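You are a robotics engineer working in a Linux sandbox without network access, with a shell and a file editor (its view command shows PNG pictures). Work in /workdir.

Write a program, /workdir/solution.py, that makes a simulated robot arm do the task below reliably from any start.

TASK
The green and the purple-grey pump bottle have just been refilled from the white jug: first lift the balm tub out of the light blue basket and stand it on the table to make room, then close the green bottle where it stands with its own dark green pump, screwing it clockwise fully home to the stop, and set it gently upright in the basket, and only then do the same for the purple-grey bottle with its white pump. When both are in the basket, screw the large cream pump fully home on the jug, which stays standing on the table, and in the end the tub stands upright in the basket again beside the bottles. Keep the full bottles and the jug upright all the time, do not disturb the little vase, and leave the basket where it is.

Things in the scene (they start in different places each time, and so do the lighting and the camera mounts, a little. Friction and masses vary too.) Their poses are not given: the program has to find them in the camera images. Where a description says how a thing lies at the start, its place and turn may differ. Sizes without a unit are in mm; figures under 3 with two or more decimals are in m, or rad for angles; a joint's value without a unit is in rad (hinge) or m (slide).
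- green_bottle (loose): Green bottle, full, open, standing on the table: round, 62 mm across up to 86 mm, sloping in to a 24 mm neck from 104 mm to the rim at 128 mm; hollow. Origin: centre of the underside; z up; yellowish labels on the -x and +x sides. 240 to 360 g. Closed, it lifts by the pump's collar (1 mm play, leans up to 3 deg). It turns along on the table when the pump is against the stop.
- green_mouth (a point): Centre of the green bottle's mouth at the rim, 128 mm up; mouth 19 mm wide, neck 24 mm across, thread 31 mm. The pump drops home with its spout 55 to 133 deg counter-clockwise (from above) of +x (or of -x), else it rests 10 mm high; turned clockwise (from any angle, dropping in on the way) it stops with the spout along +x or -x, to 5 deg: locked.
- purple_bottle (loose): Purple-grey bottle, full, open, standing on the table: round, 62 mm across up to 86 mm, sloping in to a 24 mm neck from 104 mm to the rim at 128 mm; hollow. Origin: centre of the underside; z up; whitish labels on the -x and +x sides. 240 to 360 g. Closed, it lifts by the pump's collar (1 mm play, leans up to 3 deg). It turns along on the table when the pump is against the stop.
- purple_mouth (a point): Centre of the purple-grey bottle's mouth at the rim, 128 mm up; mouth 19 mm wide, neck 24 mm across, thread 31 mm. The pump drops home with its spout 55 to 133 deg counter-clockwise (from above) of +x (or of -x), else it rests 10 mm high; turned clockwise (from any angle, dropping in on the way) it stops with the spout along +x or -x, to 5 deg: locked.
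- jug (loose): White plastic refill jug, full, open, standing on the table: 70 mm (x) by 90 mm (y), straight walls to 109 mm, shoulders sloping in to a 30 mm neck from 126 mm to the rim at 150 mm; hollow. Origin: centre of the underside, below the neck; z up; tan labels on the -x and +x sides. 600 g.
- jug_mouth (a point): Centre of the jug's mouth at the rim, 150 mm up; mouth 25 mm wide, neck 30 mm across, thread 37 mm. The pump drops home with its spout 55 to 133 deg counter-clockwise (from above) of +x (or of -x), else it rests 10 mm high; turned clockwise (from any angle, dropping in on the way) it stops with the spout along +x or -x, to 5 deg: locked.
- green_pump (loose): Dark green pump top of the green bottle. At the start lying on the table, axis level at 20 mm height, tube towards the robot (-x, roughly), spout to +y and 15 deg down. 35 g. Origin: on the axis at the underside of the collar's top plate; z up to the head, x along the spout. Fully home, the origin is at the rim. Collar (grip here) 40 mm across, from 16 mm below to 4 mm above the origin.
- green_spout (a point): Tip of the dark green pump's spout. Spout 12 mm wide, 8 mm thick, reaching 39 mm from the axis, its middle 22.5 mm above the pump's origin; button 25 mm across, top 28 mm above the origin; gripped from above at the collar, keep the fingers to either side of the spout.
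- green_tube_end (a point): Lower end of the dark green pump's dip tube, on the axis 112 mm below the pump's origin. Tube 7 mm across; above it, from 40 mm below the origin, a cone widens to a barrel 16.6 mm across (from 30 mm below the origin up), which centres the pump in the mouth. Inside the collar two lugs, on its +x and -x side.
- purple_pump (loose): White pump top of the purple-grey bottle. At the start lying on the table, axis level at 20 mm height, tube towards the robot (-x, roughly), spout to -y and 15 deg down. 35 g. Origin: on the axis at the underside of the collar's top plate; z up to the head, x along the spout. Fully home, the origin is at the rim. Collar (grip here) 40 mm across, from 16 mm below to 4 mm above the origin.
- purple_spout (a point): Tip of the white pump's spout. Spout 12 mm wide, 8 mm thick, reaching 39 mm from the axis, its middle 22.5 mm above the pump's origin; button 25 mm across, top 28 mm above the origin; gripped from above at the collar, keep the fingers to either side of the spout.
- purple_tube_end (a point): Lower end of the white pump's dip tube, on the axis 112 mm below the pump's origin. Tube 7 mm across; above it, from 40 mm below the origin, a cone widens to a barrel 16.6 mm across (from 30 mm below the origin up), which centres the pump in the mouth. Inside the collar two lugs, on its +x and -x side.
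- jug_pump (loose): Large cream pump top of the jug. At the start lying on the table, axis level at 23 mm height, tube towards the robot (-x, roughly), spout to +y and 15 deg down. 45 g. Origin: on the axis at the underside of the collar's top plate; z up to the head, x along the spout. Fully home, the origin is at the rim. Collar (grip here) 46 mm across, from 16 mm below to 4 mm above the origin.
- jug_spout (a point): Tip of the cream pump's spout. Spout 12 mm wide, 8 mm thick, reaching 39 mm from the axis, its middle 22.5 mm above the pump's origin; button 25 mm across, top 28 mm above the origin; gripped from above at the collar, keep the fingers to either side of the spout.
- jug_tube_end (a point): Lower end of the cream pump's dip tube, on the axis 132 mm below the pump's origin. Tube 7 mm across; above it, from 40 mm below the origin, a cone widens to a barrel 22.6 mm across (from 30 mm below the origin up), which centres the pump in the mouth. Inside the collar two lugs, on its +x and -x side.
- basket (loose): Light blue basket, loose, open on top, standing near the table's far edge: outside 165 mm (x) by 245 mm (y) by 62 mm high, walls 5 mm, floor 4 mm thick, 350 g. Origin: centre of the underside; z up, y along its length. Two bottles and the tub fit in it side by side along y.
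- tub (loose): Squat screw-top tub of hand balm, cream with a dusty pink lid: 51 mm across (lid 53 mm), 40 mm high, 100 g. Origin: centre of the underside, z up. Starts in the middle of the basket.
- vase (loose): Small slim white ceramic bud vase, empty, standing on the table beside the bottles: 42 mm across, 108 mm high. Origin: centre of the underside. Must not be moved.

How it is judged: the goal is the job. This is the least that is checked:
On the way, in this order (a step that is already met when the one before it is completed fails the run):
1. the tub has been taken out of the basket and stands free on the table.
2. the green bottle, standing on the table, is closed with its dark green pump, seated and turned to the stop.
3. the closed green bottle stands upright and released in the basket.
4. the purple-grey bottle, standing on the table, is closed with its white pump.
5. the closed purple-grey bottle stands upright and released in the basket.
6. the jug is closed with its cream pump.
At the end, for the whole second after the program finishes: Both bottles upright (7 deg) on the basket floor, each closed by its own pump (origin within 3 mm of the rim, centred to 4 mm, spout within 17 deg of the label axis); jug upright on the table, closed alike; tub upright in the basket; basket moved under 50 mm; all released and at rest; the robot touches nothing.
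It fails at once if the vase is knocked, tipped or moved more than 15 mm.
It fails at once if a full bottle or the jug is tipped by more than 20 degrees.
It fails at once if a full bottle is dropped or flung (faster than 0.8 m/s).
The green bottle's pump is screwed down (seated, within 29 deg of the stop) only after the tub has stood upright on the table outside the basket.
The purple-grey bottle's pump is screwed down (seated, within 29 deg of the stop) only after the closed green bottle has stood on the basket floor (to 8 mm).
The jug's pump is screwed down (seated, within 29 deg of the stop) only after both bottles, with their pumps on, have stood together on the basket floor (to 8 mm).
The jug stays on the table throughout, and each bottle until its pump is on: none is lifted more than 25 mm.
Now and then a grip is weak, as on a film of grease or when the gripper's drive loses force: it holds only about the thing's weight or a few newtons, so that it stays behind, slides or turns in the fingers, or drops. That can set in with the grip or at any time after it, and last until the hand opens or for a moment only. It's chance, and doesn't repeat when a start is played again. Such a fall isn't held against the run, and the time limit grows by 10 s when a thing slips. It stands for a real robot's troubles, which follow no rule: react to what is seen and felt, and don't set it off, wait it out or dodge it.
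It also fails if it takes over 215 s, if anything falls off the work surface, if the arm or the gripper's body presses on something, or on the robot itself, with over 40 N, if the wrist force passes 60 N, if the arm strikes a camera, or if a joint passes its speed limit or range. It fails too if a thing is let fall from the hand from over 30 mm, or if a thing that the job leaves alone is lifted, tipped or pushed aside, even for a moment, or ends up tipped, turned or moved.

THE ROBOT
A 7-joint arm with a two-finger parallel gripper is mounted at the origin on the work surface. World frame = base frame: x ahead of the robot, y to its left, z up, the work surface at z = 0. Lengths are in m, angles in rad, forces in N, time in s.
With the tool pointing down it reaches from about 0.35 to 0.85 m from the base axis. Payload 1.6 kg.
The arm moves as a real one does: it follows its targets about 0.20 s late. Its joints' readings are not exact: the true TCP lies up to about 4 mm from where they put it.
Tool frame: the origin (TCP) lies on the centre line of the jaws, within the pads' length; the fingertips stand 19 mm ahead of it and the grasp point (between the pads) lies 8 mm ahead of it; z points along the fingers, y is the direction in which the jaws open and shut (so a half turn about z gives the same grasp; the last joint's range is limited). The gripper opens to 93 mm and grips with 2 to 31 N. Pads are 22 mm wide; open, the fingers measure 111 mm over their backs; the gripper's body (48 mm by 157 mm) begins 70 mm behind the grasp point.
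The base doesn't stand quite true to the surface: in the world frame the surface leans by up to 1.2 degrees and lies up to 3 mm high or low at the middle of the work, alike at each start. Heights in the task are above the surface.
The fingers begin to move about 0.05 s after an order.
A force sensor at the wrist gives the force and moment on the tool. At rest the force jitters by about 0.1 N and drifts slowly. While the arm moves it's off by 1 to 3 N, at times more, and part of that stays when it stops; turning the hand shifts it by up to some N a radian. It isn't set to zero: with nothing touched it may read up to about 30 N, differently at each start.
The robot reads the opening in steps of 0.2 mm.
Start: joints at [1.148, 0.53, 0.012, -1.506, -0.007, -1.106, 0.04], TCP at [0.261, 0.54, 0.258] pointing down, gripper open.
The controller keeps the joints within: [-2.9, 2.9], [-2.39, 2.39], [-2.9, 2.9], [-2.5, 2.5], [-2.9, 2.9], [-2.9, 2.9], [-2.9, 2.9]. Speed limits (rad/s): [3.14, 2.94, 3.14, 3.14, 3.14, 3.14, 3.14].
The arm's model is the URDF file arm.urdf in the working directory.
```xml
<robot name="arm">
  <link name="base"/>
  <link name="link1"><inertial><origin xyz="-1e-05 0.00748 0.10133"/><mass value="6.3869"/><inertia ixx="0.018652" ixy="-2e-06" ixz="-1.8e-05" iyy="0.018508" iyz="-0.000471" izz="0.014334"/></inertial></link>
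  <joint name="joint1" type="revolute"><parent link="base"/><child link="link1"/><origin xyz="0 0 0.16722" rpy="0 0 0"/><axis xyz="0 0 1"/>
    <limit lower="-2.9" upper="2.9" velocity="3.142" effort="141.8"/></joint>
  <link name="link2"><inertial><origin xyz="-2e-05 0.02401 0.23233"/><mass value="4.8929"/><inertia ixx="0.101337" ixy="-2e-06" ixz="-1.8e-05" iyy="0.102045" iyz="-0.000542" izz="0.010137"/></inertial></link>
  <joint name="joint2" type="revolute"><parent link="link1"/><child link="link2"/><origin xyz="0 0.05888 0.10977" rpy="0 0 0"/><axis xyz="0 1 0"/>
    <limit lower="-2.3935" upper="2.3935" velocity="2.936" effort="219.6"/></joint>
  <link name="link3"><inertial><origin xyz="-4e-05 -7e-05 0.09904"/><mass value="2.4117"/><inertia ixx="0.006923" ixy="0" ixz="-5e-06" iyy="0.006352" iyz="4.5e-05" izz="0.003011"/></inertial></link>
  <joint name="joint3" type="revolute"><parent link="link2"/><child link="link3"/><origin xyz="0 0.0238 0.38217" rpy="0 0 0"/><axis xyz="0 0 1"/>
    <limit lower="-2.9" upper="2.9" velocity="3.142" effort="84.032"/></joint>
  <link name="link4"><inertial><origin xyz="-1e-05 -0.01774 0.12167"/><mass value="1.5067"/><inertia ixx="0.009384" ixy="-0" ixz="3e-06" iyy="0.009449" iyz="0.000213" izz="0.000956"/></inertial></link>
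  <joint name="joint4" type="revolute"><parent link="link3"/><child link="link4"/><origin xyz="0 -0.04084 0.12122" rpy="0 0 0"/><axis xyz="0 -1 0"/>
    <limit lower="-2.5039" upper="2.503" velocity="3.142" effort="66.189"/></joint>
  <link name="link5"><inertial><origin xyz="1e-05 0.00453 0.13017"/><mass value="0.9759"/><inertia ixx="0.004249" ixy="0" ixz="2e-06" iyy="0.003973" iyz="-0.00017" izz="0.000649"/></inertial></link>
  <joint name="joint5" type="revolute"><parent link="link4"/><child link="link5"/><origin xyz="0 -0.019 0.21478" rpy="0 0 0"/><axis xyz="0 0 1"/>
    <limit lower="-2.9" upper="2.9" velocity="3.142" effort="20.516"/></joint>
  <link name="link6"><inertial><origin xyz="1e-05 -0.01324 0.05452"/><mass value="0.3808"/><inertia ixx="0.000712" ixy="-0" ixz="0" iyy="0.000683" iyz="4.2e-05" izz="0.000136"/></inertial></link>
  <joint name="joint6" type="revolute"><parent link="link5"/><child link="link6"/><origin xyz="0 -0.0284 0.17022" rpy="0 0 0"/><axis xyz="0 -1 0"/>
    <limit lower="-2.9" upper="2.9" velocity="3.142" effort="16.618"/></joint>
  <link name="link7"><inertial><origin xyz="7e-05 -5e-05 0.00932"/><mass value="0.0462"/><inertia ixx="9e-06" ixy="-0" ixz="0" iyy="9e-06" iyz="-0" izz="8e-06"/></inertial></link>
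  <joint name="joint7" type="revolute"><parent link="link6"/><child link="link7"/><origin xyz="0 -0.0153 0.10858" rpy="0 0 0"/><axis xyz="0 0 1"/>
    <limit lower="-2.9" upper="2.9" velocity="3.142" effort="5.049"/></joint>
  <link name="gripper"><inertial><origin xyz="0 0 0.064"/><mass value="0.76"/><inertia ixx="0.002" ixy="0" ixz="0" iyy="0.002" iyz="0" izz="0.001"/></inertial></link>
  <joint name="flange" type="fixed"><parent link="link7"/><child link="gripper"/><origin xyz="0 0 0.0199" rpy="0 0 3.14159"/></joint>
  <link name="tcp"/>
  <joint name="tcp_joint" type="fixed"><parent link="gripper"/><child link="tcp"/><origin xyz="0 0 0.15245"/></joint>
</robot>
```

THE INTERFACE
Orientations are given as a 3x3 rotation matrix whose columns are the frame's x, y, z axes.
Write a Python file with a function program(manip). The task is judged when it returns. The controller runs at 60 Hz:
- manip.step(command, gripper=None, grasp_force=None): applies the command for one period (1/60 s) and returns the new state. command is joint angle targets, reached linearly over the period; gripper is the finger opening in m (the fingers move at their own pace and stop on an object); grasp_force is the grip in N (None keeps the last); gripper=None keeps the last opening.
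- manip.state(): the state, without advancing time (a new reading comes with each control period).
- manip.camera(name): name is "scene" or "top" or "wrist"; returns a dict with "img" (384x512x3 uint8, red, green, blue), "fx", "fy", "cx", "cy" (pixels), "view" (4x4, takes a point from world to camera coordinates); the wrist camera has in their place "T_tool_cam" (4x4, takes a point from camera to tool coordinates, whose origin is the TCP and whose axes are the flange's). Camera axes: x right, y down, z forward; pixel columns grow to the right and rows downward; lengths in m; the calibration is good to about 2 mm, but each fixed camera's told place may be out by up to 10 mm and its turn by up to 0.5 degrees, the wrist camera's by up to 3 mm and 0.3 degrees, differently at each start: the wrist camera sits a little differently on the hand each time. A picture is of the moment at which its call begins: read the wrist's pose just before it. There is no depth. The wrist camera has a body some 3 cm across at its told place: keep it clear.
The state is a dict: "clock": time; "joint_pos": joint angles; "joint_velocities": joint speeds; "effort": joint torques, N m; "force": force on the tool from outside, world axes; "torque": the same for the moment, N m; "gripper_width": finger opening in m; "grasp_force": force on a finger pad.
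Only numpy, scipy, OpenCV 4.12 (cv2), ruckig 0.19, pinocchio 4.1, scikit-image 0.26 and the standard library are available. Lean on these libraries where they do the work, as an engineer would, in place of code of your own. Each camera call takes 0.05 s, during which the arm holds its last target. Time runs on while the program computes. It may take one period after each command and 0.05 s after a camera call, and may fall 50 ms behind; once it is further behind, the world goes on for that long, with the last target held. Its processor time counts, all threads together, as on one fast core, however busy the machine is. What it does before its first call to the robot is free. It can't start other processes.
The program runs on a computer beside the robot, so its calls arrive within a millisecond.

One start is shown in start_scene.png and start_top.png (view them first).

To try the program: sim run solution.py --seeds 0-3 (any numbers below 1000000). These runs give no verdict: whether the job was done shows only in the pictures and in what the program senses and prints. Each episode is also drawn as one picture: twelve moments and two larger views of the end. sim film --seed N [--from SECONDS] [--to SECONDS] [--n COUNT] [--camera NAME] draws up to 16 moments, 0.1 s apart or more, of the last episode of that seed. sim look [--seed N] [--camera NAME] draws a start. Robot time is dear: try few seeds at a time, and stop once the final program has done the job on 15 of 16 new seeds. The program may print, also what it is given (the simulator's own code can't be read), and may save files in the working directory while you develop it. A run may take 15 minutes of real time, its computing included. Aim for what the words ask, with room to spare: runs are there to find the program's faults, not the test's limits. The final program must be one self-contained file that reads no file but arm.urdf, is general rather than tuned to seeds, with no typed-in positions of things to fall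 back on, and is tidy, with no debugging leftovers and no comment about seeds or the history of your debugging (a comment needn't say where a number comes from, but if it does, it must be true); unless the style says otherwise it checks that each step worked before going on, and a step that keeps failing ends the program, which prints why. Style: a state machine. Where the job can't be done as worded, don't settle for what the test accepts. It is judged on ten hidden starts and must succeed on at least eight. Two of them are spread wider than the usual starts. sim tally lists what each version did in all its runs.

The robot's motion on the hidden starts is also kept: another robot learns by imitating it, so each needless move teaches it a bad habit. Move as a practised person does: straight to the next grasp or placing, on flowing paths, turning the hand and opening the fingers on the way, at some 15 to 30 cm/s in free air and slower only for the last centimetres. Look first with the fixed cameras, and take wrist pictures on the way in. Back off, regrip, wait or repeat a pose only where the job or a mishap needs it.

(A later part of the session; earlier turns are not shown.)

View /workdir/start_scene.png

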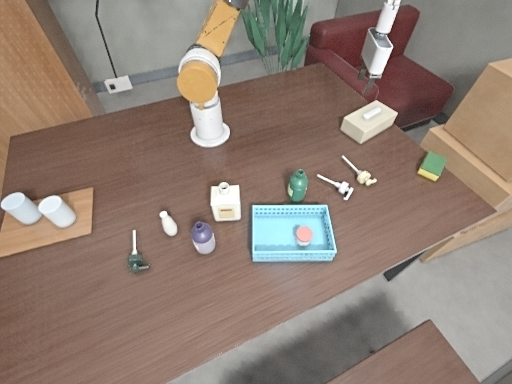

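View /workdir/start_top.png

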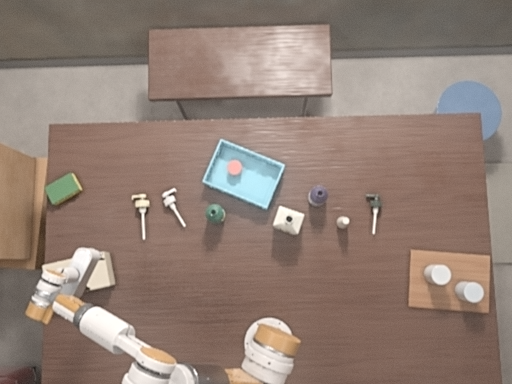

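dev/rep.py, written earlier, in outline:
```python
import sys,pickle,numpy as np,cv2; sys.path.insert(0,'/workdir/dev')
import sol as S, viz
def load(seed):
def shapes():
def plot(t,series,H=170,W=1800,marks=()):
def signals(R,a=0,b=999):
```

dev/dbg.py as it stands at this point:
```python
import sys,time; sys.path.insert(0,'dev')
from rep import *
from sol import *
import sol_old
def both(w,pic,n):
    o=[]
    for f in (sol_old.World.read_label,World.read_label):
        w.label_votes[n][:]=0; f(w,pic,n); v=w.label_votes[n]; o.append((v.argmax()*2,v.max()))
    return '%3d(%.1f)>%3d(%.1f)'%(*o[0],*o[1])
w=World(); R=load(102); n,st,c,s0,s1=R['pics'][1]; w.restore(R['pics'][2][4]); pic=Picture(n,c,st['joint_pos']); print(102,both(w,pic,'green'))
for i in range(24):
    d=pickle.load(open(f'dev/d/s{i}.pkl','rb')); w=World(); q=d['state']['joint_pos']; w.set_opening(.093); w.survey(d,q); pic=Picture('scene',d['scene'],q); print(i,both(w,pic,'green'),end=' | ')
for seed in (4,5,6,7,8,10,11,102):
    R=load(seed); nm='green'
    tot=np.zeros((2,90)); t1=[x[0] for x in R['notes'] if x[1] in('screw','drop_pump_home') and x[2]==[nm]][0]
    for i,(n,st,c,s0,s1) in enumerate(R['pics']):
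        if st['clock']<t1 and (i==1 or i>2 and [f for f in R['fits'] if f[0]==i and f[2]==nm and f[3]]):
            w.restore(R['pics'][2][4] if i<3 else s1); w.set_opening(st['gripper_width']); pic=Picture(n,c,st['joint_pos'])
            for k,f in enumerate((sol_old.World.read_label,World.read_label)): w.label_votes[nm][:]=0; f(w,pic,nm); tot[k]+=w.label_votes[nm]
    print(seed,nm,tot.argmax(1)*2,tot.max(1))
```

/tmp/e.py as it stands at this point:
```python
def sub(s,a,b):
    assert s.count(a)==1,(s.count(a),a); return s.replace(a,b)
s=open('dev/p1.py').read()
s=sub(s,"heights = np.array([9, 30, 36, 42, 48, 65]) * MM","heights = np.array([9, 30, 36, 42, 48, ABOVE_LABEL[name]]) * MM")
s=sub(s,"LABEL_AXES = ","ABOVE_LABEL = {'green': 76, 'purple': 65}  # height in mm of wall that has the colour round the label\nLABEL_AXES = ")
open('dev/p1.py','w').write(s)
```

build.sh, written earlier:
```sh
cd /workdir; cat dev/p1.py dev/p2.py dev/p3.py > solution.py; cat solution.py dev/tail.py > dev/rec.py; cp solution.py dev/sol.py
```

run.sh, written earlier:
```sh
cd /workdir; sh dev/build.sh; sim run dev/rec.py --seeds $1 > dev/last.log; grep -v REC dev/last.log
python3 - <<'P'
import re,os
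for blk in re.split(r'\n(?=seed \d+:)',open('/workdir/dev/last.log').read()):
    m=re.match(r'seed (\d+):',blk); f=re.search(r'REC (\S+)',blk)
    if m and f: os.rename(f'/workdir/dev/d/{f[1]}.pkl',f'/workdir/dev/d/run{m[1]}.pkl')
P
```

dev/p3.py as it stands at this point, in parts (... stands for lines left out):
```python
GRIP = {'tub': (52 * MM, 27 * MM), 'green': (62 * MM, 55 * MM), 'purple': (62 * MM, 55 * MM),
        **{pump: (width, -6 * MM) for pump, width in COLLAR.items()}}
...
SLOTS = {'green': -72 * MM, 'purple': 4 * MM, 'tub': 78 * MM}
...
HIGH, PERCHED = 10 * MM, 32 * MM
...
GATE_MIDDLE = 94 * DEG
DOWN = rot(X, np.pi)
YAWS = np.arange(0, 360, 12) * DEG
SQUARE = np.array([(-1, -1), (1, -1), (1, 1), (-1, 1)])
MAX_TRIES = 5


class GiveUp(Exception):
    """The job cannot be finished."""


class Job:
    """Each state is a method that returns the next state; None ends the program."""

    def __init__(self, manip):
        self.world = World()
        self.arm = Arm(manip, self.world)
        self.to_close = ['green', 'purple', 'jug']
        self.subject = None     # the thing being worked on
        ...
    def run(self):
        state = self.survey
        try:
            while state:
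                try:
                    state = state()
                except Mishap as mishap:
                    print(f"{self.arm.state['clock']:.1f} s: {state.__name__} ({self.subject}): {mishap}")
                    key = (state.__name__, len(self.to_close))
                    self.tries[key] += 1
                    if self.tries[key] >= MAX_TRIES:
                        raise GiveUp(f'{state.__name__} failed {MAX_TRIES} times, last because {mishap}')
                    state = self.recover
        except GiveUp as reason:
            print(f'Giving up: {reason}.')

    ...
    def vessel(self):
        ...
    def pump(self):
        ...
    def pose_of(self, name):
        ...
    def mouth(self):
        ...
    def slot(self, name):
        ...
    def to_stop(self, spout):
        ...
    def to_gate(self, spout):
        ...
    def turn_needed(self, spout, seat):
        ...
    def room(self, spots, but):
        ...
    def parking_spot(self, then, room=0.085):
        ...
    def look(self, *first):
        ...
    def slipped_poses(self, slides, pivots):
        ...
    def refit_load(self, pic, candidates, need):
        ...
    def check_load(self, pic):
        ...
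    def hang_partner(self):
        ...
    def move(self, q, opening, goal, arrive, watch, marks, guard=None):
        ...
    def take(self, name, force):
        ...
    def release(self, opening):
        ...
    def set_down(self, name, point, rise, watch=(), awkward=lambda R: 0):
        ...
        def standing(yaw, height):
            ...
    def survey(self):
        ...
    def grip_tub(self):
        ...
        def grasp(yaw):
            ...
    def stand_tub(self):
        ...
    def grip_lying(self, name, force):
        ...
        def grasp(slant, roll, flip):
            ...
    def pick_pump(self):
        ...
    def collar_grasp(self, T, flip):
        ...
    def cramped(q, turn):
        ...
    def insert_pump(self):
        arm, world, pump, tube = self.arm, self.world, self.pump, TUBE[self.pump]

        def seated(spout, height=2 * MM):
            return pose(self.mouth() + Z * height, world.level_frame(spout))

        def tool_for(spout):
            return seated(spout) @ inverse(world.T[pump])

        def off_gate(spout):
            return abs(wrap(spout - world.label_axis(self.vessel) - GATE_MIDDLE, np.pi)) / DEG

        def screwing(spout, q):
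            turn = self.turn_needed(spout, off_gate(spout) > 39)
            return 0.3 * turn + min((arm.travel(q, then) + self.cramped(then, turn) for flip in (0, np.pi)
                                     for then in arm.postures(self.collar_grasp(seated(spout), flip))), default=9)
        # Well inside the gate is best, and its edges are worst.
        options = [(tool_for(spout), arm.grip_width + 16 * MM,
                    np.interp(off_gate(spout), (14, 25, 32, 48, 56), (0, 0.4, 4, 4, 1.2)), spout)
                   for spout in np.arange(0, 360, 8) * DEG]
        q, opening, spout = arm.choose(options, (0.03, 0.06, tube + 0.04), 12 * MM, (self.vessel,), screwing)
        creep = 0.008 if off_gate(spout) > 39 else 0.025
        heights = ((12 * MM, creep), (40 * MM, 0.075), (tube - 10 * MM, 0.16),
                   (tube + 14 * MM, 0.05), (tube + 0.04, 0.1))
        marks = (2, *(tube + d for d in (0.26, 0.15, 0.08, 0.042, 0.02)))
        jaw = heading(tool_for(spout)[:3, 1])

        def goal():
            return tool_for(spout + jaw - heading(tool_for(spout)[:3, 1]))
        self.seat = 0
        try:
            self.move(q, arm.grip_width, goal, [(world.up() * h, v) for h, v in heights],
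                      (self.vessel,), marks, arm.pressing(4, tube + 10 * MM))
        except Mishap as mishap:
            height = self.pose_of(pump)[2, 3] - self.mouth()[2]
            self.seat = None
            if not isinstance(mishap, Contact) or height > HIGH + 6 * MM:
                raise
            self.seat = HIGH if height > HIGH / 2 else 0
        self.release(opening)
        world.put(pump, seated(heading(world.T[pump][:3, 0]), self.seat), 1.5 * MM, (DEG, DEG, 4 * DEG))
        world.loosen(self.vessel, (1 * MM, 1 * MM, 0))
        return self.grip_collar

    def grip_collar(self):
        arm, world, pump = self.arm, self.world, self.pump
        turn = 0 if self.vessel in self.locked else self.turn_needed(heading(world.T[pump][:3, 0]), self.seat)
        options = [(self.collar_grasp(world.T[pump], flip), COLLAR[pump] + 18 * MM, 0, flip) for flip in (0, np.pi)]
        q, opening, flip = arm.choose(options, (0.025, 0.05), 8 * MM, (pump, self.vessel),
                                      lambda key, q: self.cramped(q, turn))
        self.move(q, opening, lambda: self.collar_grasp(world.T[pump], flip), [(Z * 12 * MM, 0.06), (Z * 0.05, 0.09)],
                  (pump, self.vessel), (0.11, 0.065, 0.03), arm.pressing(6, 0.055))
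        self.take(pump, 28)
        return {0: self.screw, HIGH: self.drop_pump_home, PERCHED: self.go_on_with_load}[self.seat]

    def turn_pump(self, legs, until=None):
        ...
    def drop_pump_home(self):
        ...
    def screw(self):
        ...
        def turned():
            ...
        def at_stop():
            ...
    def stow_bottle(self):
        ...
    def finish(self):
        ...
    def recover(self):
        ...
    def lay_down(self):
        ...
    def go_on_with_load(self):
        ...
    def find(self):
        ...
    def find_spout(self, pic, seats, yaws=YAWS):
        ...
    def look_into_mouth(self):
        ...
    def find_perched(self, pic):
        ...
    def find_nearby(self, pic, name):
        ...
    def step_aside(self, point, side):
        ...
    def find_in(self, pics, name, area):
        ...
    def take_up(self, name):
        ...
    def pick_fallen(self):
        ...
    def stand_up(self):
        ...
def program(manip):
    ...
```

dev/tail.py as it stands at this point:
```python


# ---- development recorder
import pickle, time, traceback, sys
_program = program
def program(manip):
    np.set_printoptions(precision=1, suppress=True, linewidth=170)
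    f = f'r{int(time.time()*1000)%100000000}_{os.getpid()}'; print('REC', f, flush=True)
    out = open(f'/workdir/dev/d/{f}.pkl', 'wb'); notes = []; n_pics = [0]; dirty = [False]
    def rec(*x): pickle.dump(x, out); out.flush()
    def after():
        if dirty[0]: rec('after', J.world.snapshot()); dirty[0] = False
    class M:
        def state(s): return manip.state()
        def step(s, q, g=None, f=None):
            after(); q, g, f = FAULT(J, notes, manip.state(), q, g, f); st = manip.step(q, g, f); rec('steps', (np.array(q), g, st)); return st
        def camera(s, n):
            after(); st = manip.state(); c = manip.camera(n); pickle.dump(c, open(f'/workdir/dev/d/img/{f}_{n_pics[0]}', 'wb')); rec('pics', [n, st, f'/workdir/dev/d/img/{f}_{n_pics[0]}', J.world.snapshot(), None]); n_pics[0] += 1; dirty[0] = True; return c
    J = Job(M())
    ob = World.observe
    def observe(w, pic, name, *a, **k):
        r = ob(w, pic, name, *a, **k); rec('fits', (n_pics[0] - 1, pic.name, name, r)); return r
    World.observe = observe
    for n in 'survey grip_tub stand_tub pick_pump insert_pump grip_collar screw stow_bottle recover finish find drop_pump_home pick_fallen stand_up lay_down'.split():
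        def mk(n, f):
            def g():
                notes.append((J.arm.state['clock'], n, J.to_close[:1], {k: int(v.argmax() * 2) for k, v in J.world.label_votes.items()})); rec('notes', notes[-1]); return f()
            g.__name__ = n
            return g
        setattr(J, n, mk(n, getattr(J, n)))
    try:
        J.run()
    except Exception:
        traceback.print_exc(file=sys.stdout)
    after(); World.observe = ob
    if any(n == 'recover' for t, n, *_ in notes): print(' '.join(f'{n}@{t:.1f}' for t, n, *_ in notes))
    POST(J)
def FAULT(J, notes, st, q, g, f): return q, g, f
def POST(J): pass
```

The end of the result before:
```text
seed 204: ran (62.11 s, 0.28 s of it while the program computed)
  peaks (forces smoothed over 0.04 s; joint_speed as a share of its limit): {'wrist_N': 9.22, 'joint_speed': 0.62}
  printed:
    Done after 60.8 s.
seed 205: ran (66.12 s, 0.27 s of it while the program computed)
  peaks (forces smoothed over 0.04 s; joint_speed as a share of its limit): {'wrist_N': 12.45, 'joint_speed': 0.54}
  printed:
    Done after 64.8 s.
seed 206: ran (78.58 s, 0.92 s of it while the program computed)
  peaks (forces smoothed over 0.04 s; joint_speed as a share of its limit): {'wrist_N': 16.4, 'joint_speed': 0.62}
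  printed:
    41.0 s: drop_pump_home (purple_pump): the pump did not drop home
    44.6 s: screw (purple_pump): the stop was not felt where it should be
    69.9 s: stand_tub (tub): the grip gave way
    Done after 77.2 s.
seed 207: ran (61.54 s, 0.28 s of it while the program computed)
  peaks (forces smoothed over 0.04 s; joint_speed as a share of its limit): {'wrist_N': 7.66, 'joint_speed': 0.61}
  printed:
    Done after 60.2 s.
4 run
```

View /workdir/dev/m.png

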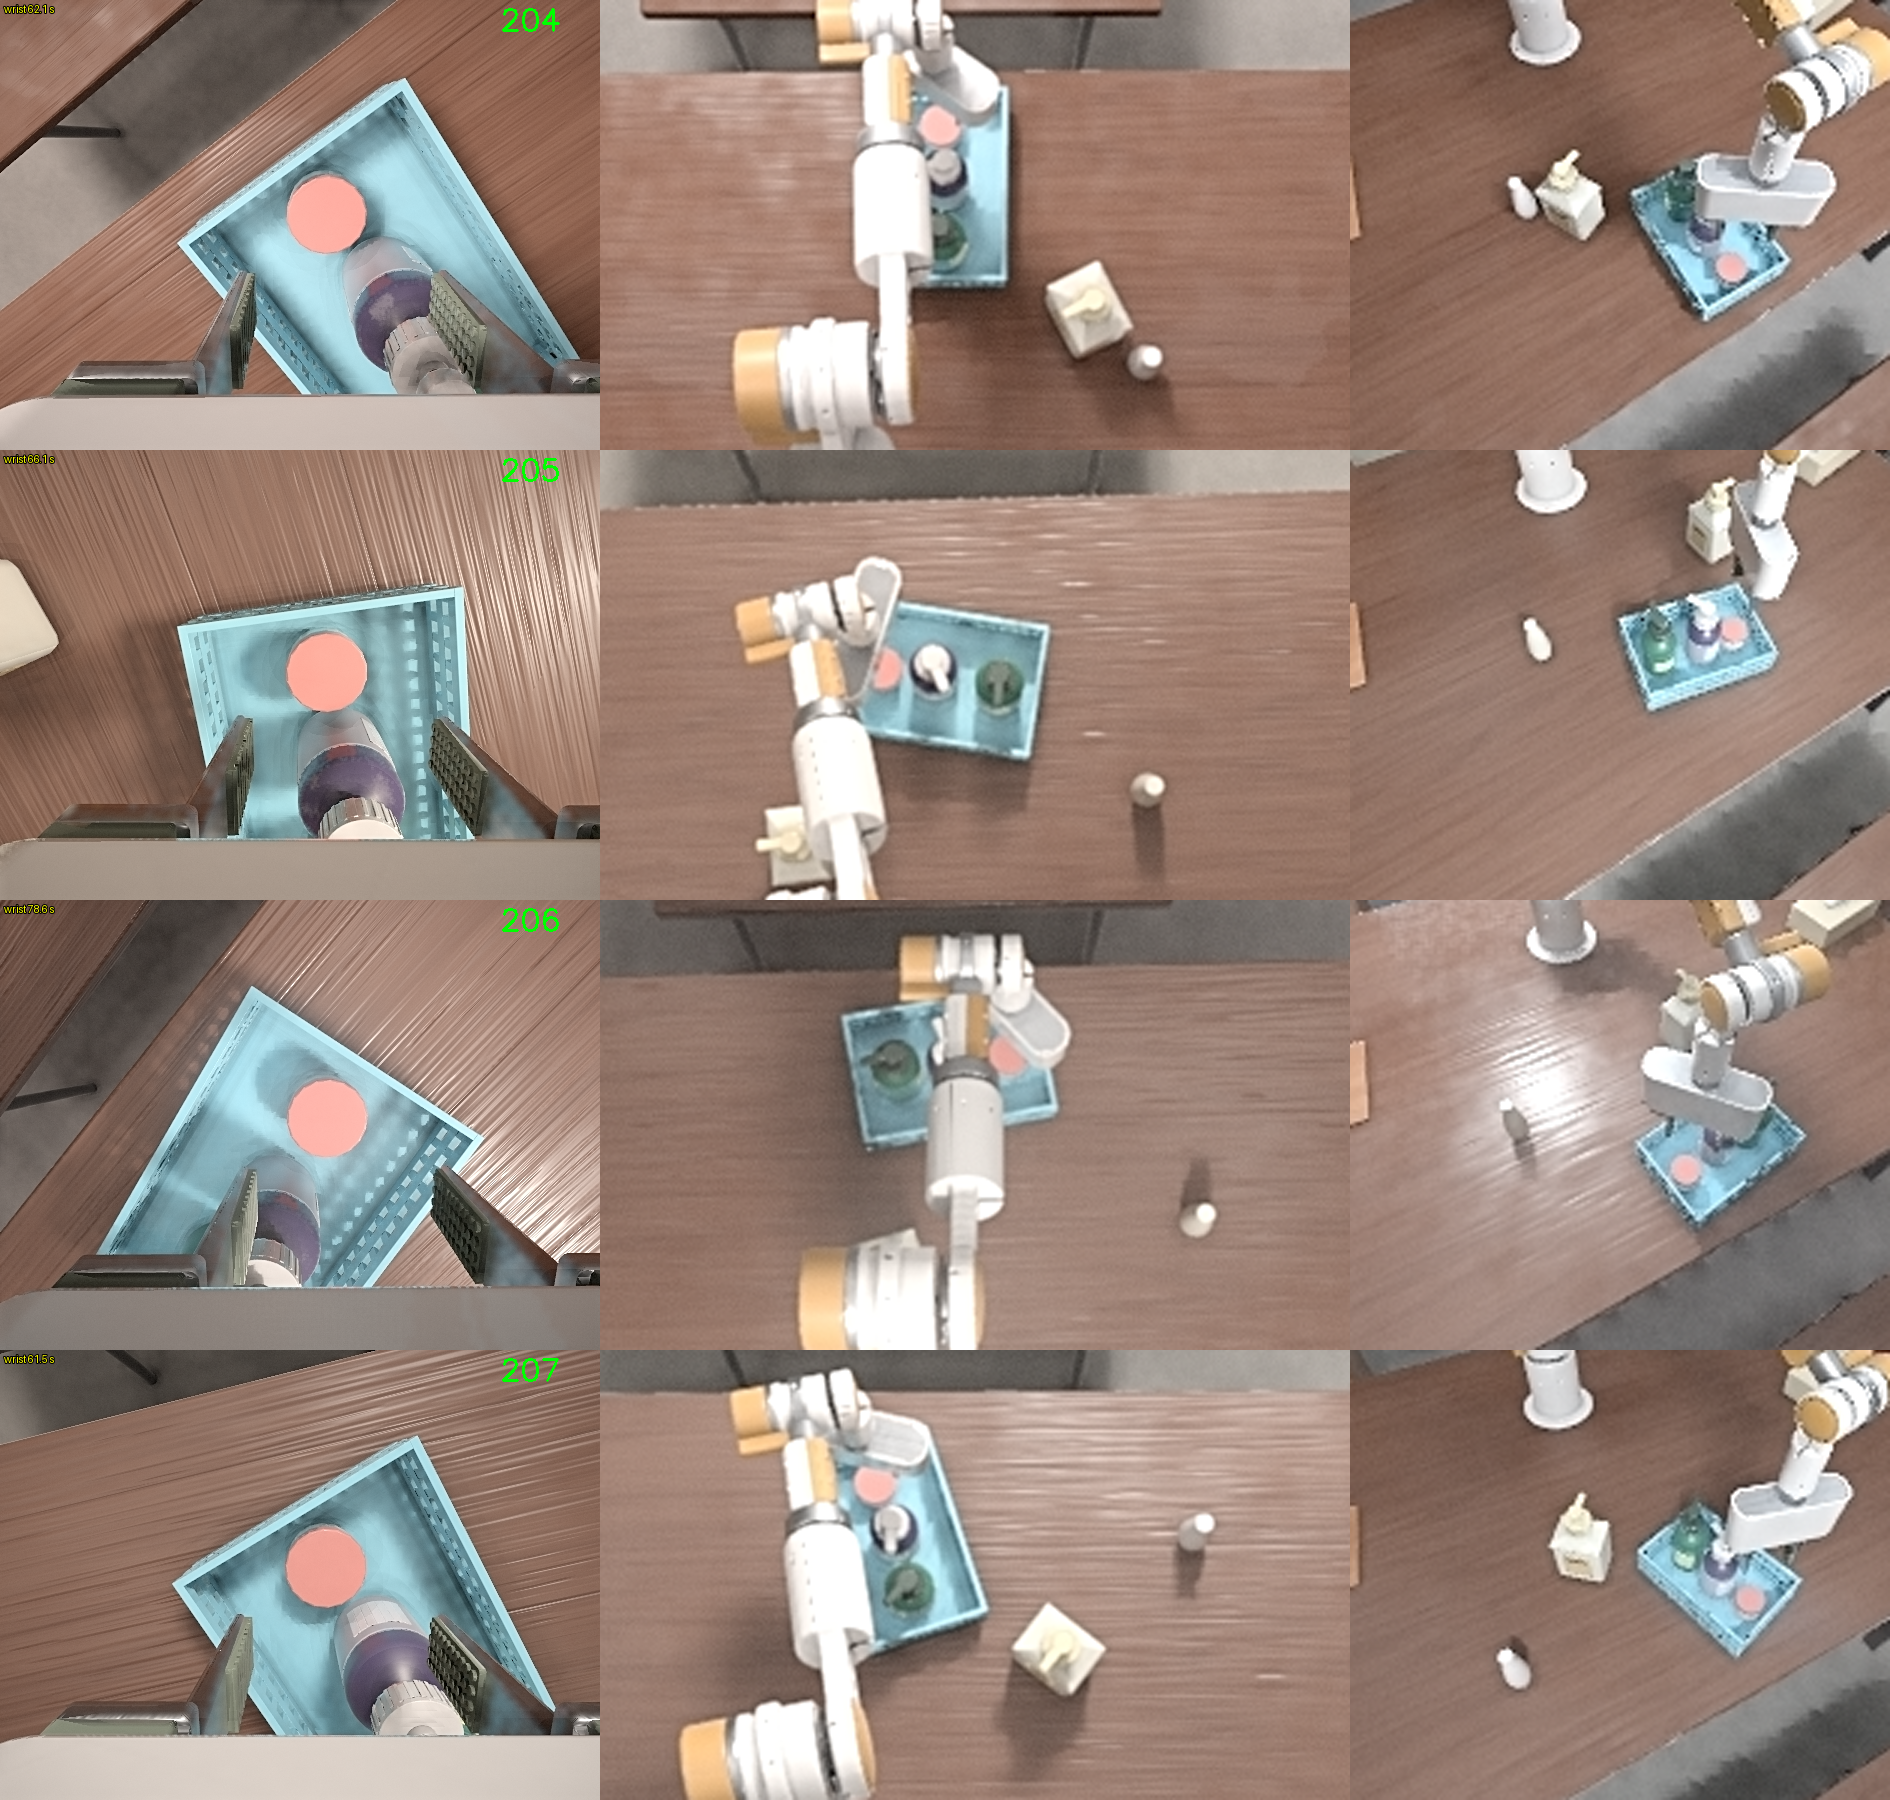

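```bash
cd /workdir && sim film --seed 206 --from 29 --to 51.5 --n 16 --camera wrist
```

```bash
cd /workdir && cp $(ls -t pics/part_*_206.png | head -1) dev/m.png
```

View /workdir/dev/m.png

```text
picture: /workdir/pics/part_5_206.png
```

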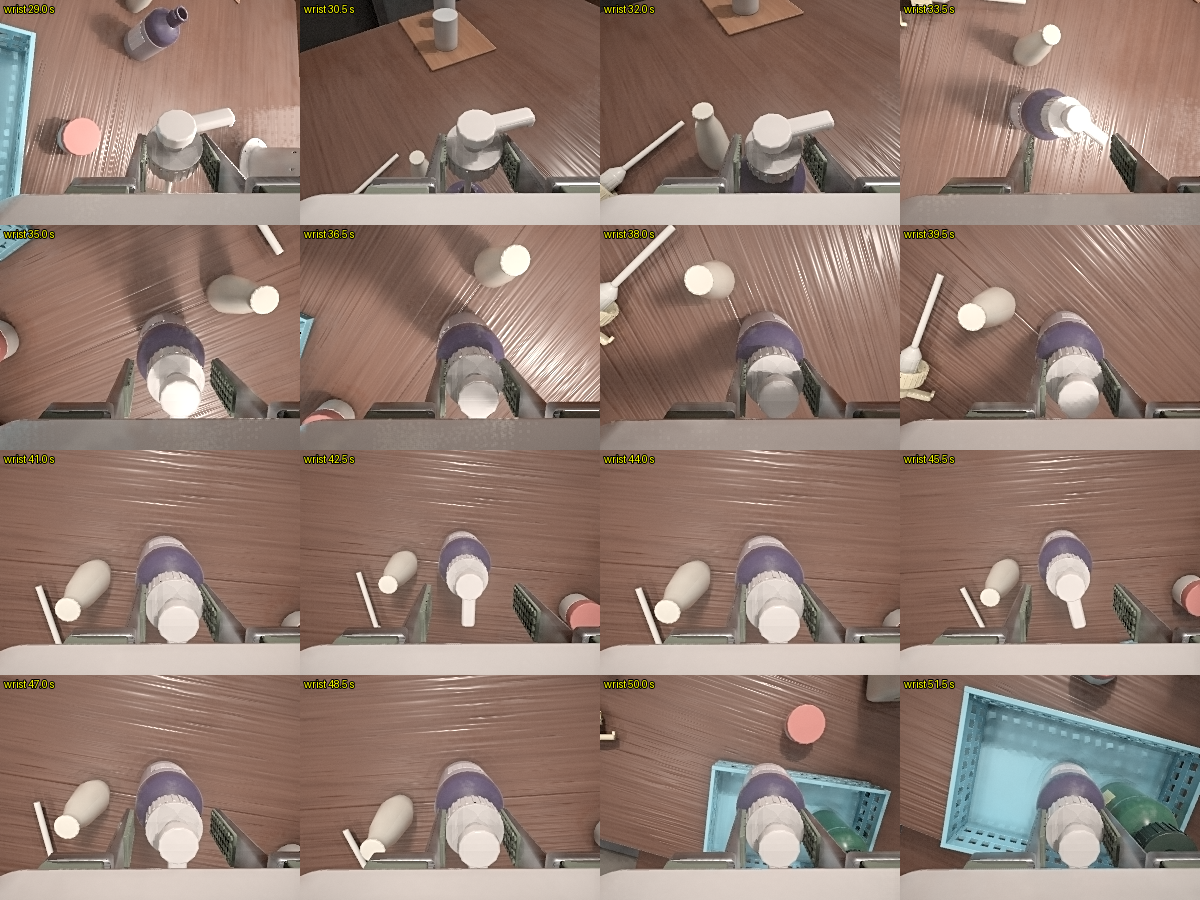

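```bash
cd /workdir && sh dev/run.sh 206 | grep -v drawn; python3 dev/rep.py sig 206 28 48; cat > dev/dbg.py <<'P'
import sys,time; sys.path.insert(0,'dev')
from rep import *
from sol import *
R=load(206); w=World()
for i,(n,st,c,s0,s1) in enumerate(R['pics']):
    if not 26<st['clock']<48: continue
    w.restore(s1); w.set_opening(st['gripper_width']); pic=Picture(n,c,st['joint_pos'])
    w.label_votes['purple'][:]=0; w.read_label(pic,'purple'); v=w.label_votes['purple']; P=w.where('purple_pump',w.tool(pic.q))
    print(i,round(st['clock'],1),[(f[2],round(float(f[3] or 0),2)) for f in R['fits'] if f[0]==i and 'purple' in f[2]][-2:],v.argmax()*2,v.max().round(2),((P[:3,3]-w.T['purple'][:3,3]-(0,0,.128))*1e3),round(heading(P[:3,0])/DEG))
P
OMP_NUM_THREADS=1 python3 dev/dbg.py
```

View /workdir/dev/m2.png

```text
seed 206: ran (64.2 s, 0.27 s of it while the program computed)
  peaks (forces smoothed over 0.04 s; joint_speed as a share of its limit): {'wrist_N': 7.42, 'joint_speed': 0.62}
  printed:
    Done after 62.9 s.
1 run
[(0.4, {'green': 122, 'purple': 78}), (10.7, {'green': 120, 'purple': 78}), (26.8, {'green': 120, 'purple': 78}), (45.0, {'green': 120, 'purple': 22}), (55.4, {'green': 120, 'purple': 22})]
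32 27.3 [('purple_pump', 0.57), ('purple', 0.0)] 0 0.0 [168.52 536.7  -86.78] -78
33 29.0 [('purple_pump', 0.62), ('purple', 0.67)] 22 6.84 [ 67.59 203.56  95.53] -156
34 29.4 [('purple_pump', 0.64), ('purple', 0.55)] 22 4.09 [ 36.18 104.1  121.17] -179
35 29.6 [('purple_pump', 0.66), ('purple', 0.0)] 0 0.0 [ 16.19  40.98 140.76] 169
36 29.9 [('purple_pump', 0.67), ('purple', 0.0)] 0 0.0 [  3.09   3.99 145.81] 163
37 30.1 [('purple_pump', 0.66), ('purple', 0.0)] 0 0.0 [  0.72  -2.74 130.21] 162
38 32.5 [('purple_pump', 0.69), ('purple', 0.75)] 18 0.18 [ 1.05 -1.83  1.14] 161
39 33.5 [('purple_pump', 0.67), ('purple', 0.58)] 24 2.91 [ 1.44 -2.25  1.09] 161
40 34.3 [('purple_pump', 0.74), ('purple', 0.69)] 22 0.93 [ 1.3  -2.23  1.38] 161
41 38.4 [('purple_pump', 0.66)] 0 0.0 [ 446.86 -181.19 -123.38] 14
42 39.4 [('purple_pump', 0.64)] 0 0.0 [596.31 -41.49 -51.28] 30
43 39.7 [('purple_pump', 0.65)] 0 0.0 [657.22  17.92 -42.03] 34
44 40.0 [('purple_pump', 0.66)] 0 0.0 [677.44  40.29 -72.71] 36
45 42.6 [('purple', 0.0), ('purple_pump', 0.0)] 0 0.0 [-0.04 -1.95  0.84] 36
46 43.2 [('purple', 0.0), ('purple_pump', 0.0)] 0 0.0 [-0.04 -1.95  0.85] 36
47 43.6 [('purple', 0.0), ('purple_pump', 0.0)] 0 0.0 [-0.04 -1.95  0.85] 36
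48 43.9 [('purple', 0.0), ('purple_pump', 0.0)] 0 0.0 [-0.04 -1.95  0.83] 36
49 45.5 [('purple', 0.0), ('purple_pump', 0.0)] 0 0.0 [-0.04 -1.95  0.83] 36
50 46.9 [('purple', 0.0), ('purple_pump', 0.0)] 0 0.0 [-0.04 -1.95  0.83] 36
51 47.3 [('purple', 0.0), ('purple_pump', 0.0)] 0 0.0 [-0.04 -1.95  0.79] 36
52 47.6 [('purple', 0.0), ('purple_pump', 0.0)] 0 0.0 [-0.04 -1.95  0.81] 36
53 47.9 [('purple', 0.0), ('purple_pump', 0.0)] 0 0.0 [-0.04 -1.95  0.8 ] 36
```

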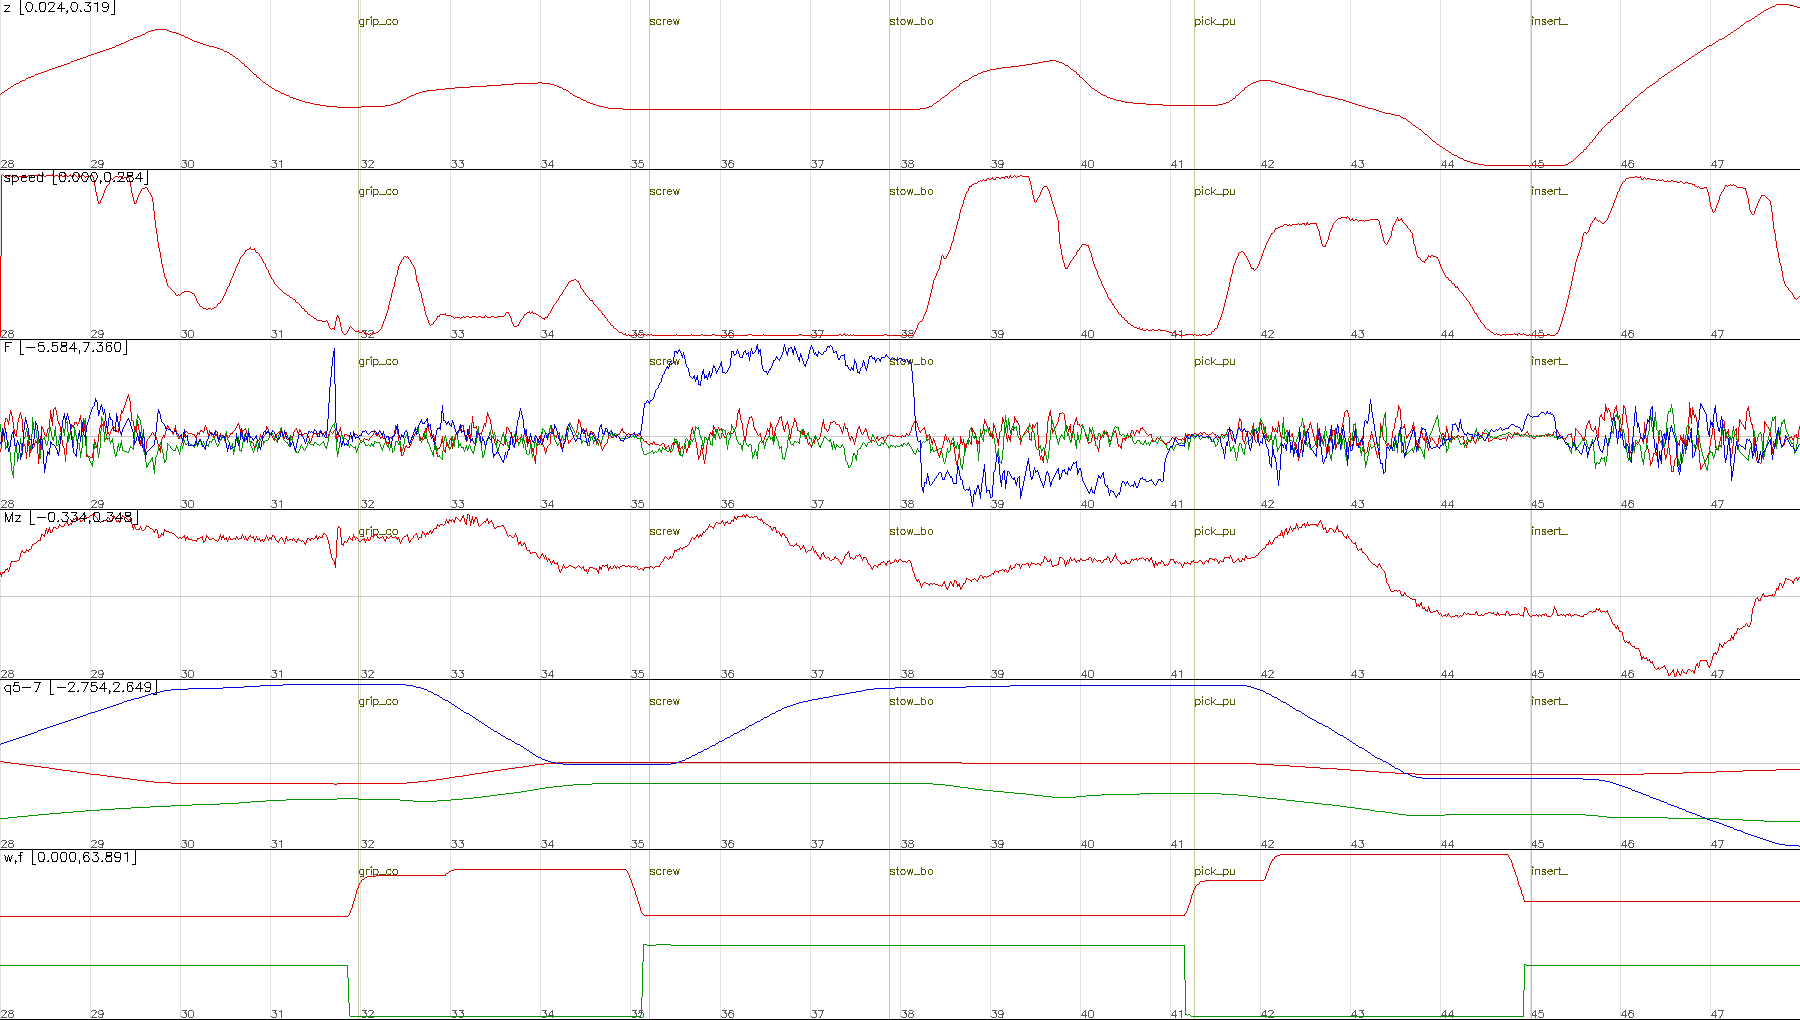

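```bash
cd /workdir && cat > /tmp/e.py <<'P'
def sub(s,a,b):
    assert s.count(a)==1,(s.count(a),a); return s.replace(a,b)
s=open('dev/p3.py').read()
s=sub(s,'''class Job:
''','''class Reaim(Mishap):
    """A closer look at the label calls for another direction of the spout."""


class Job:
''')
s=sub(s,'''        jaw = heading(tool_for(spout)[:3, 1])

        def goal():
''','''        jaw, planned = heading(tool_for(spout)[:3, 1]), off_gate(spout)

        def goal():
            if off_gate(spout) > 32 and abs(off_gate(spout) - planned) > 12:
                raise Reaim
''')
s=sub(s,'''        except Mishap as mishap:
            height = self.pose_of(pump)''','''        except Reaim:
            self.seat, self.leave = None, []
            return self.insert_pump
        except Mishap as mishap:
            height = self.pose_of(pump)''')
s=sub(s,'''        world.loosen(self.vessel, (1 * MM, 1 * MM, 0))
''','''        # A pump that was felt to rest high may yet have dropped as it was let go.
        world.loosen(pump, (0, 0, self.seat / 2))
        world.loosen(self.vessel, (1 * MM, 1 * MM, 0))
''')
s=sub(s,'''        self.take(pump, 28)
''','''        if self.seat == HIGH and world.T[pump][2, 3] < self.mouth()[2] + HIGH / 2:
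            self.seat = 0
        self.take(pump, 28)
''')
open('dev/p3.py','w').write(s)
P
python3 /tmp/e.py; sh dev/build.sh; python3 dev/lint.py
cat > dev/fault.py <<'P'
_s=Job.survey
def survey(J):
    r=_s(J); v=J.world.label_votes['green']; v[:]=np.roll(v,25)*.5; return r
Job.survey=survey
_i=Job.insert_pump
def insert_pump(J):
    global GATE_MIDDLE
    if J.vessel=='jug': GATE_MIDDLE+=75*DEG
    r=_i(J)
    if J.vessel=='jug': GATE_MIDDLE-=75*DEG
    return r
Job.insert_pump=insert_pump
def POST(J): print(' '.join(f'{n}@{t:.1f}' for t,n,*_ in NOTES))
def FAULT(J,notes,st,q,g,f):
    global NOTES; NOTES=notes; return q,g,f
P
EXTRA=dev/fault.py sh dev/run.sh 206 | grep -v drawn; python3 dev/rep.py sig 206 8 62
```

View /workdir/dev/m2.png

```text
seed 206: ran (71.28 s, 0.45 s of it while the program computed)
  peaks (forces smoothed over 0.04 s; joint_speed as a share of its limit): {'wrist_N': 18.69, 'joint_speed': 0.6}
  printed:
    58.9 s: screw (jug_pump): the stop was not felt where it should be
    Done after 69.9 s.
    survey@0.0 grip_tub@0.5 stand_tub@4.6 pick_pump@7.8 insert_pump@11.3 grip_collar@16.1 screw@19.2 stow_bottle@21.5 pick_pump@24.4 insert_pump@27.5 insert_pump@30.4 grip_collar@33.7 screw@36.8 stow_bottle@39.1 pick_pump@42.6 insert_pump@46.4 grip_collar@51.3 drop_pump_home@54.0 screw@56.4 recover@58.9 find@59.1 grip_collar@60.0 screw@61.7 grip_tub@62.8 stand_tub@65.6 finish@68.9
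    survey@0.0 grip_tub@0.5 stand_tub@4.6 pick_pump@7.8 insert_pump@11.3 grip_collar@16.1 screw@19.2 stow_bottle@21.5 pick_pump@24.4 insert_pump@27.5 insert_pump@30.4 grip_collar@33.7 screw@36.8 stow_bottle@39.1 pick_pump@42.6 insert_pump@46.4 grip_collar@51.3 drop_pump_home@54.0 screw@56.4 recover@58.9 find@59.1 grip_collar@60.0 screw@61.7 grip_tub@62.8 stand_tub@65.6 finish@68.9
1 run
[(0.5, {'green': 172, 'purple': 78}), (11.3, {'green': 120, 'purple': 78}), (27.5, {'green': 120, 'purple': 78}), (30.4, {'green': 120, 'purple': 22}), (46.4, {'green': 120, 'purple': 22}), (62.8, {'green': 120, 'purple': 22})]
```

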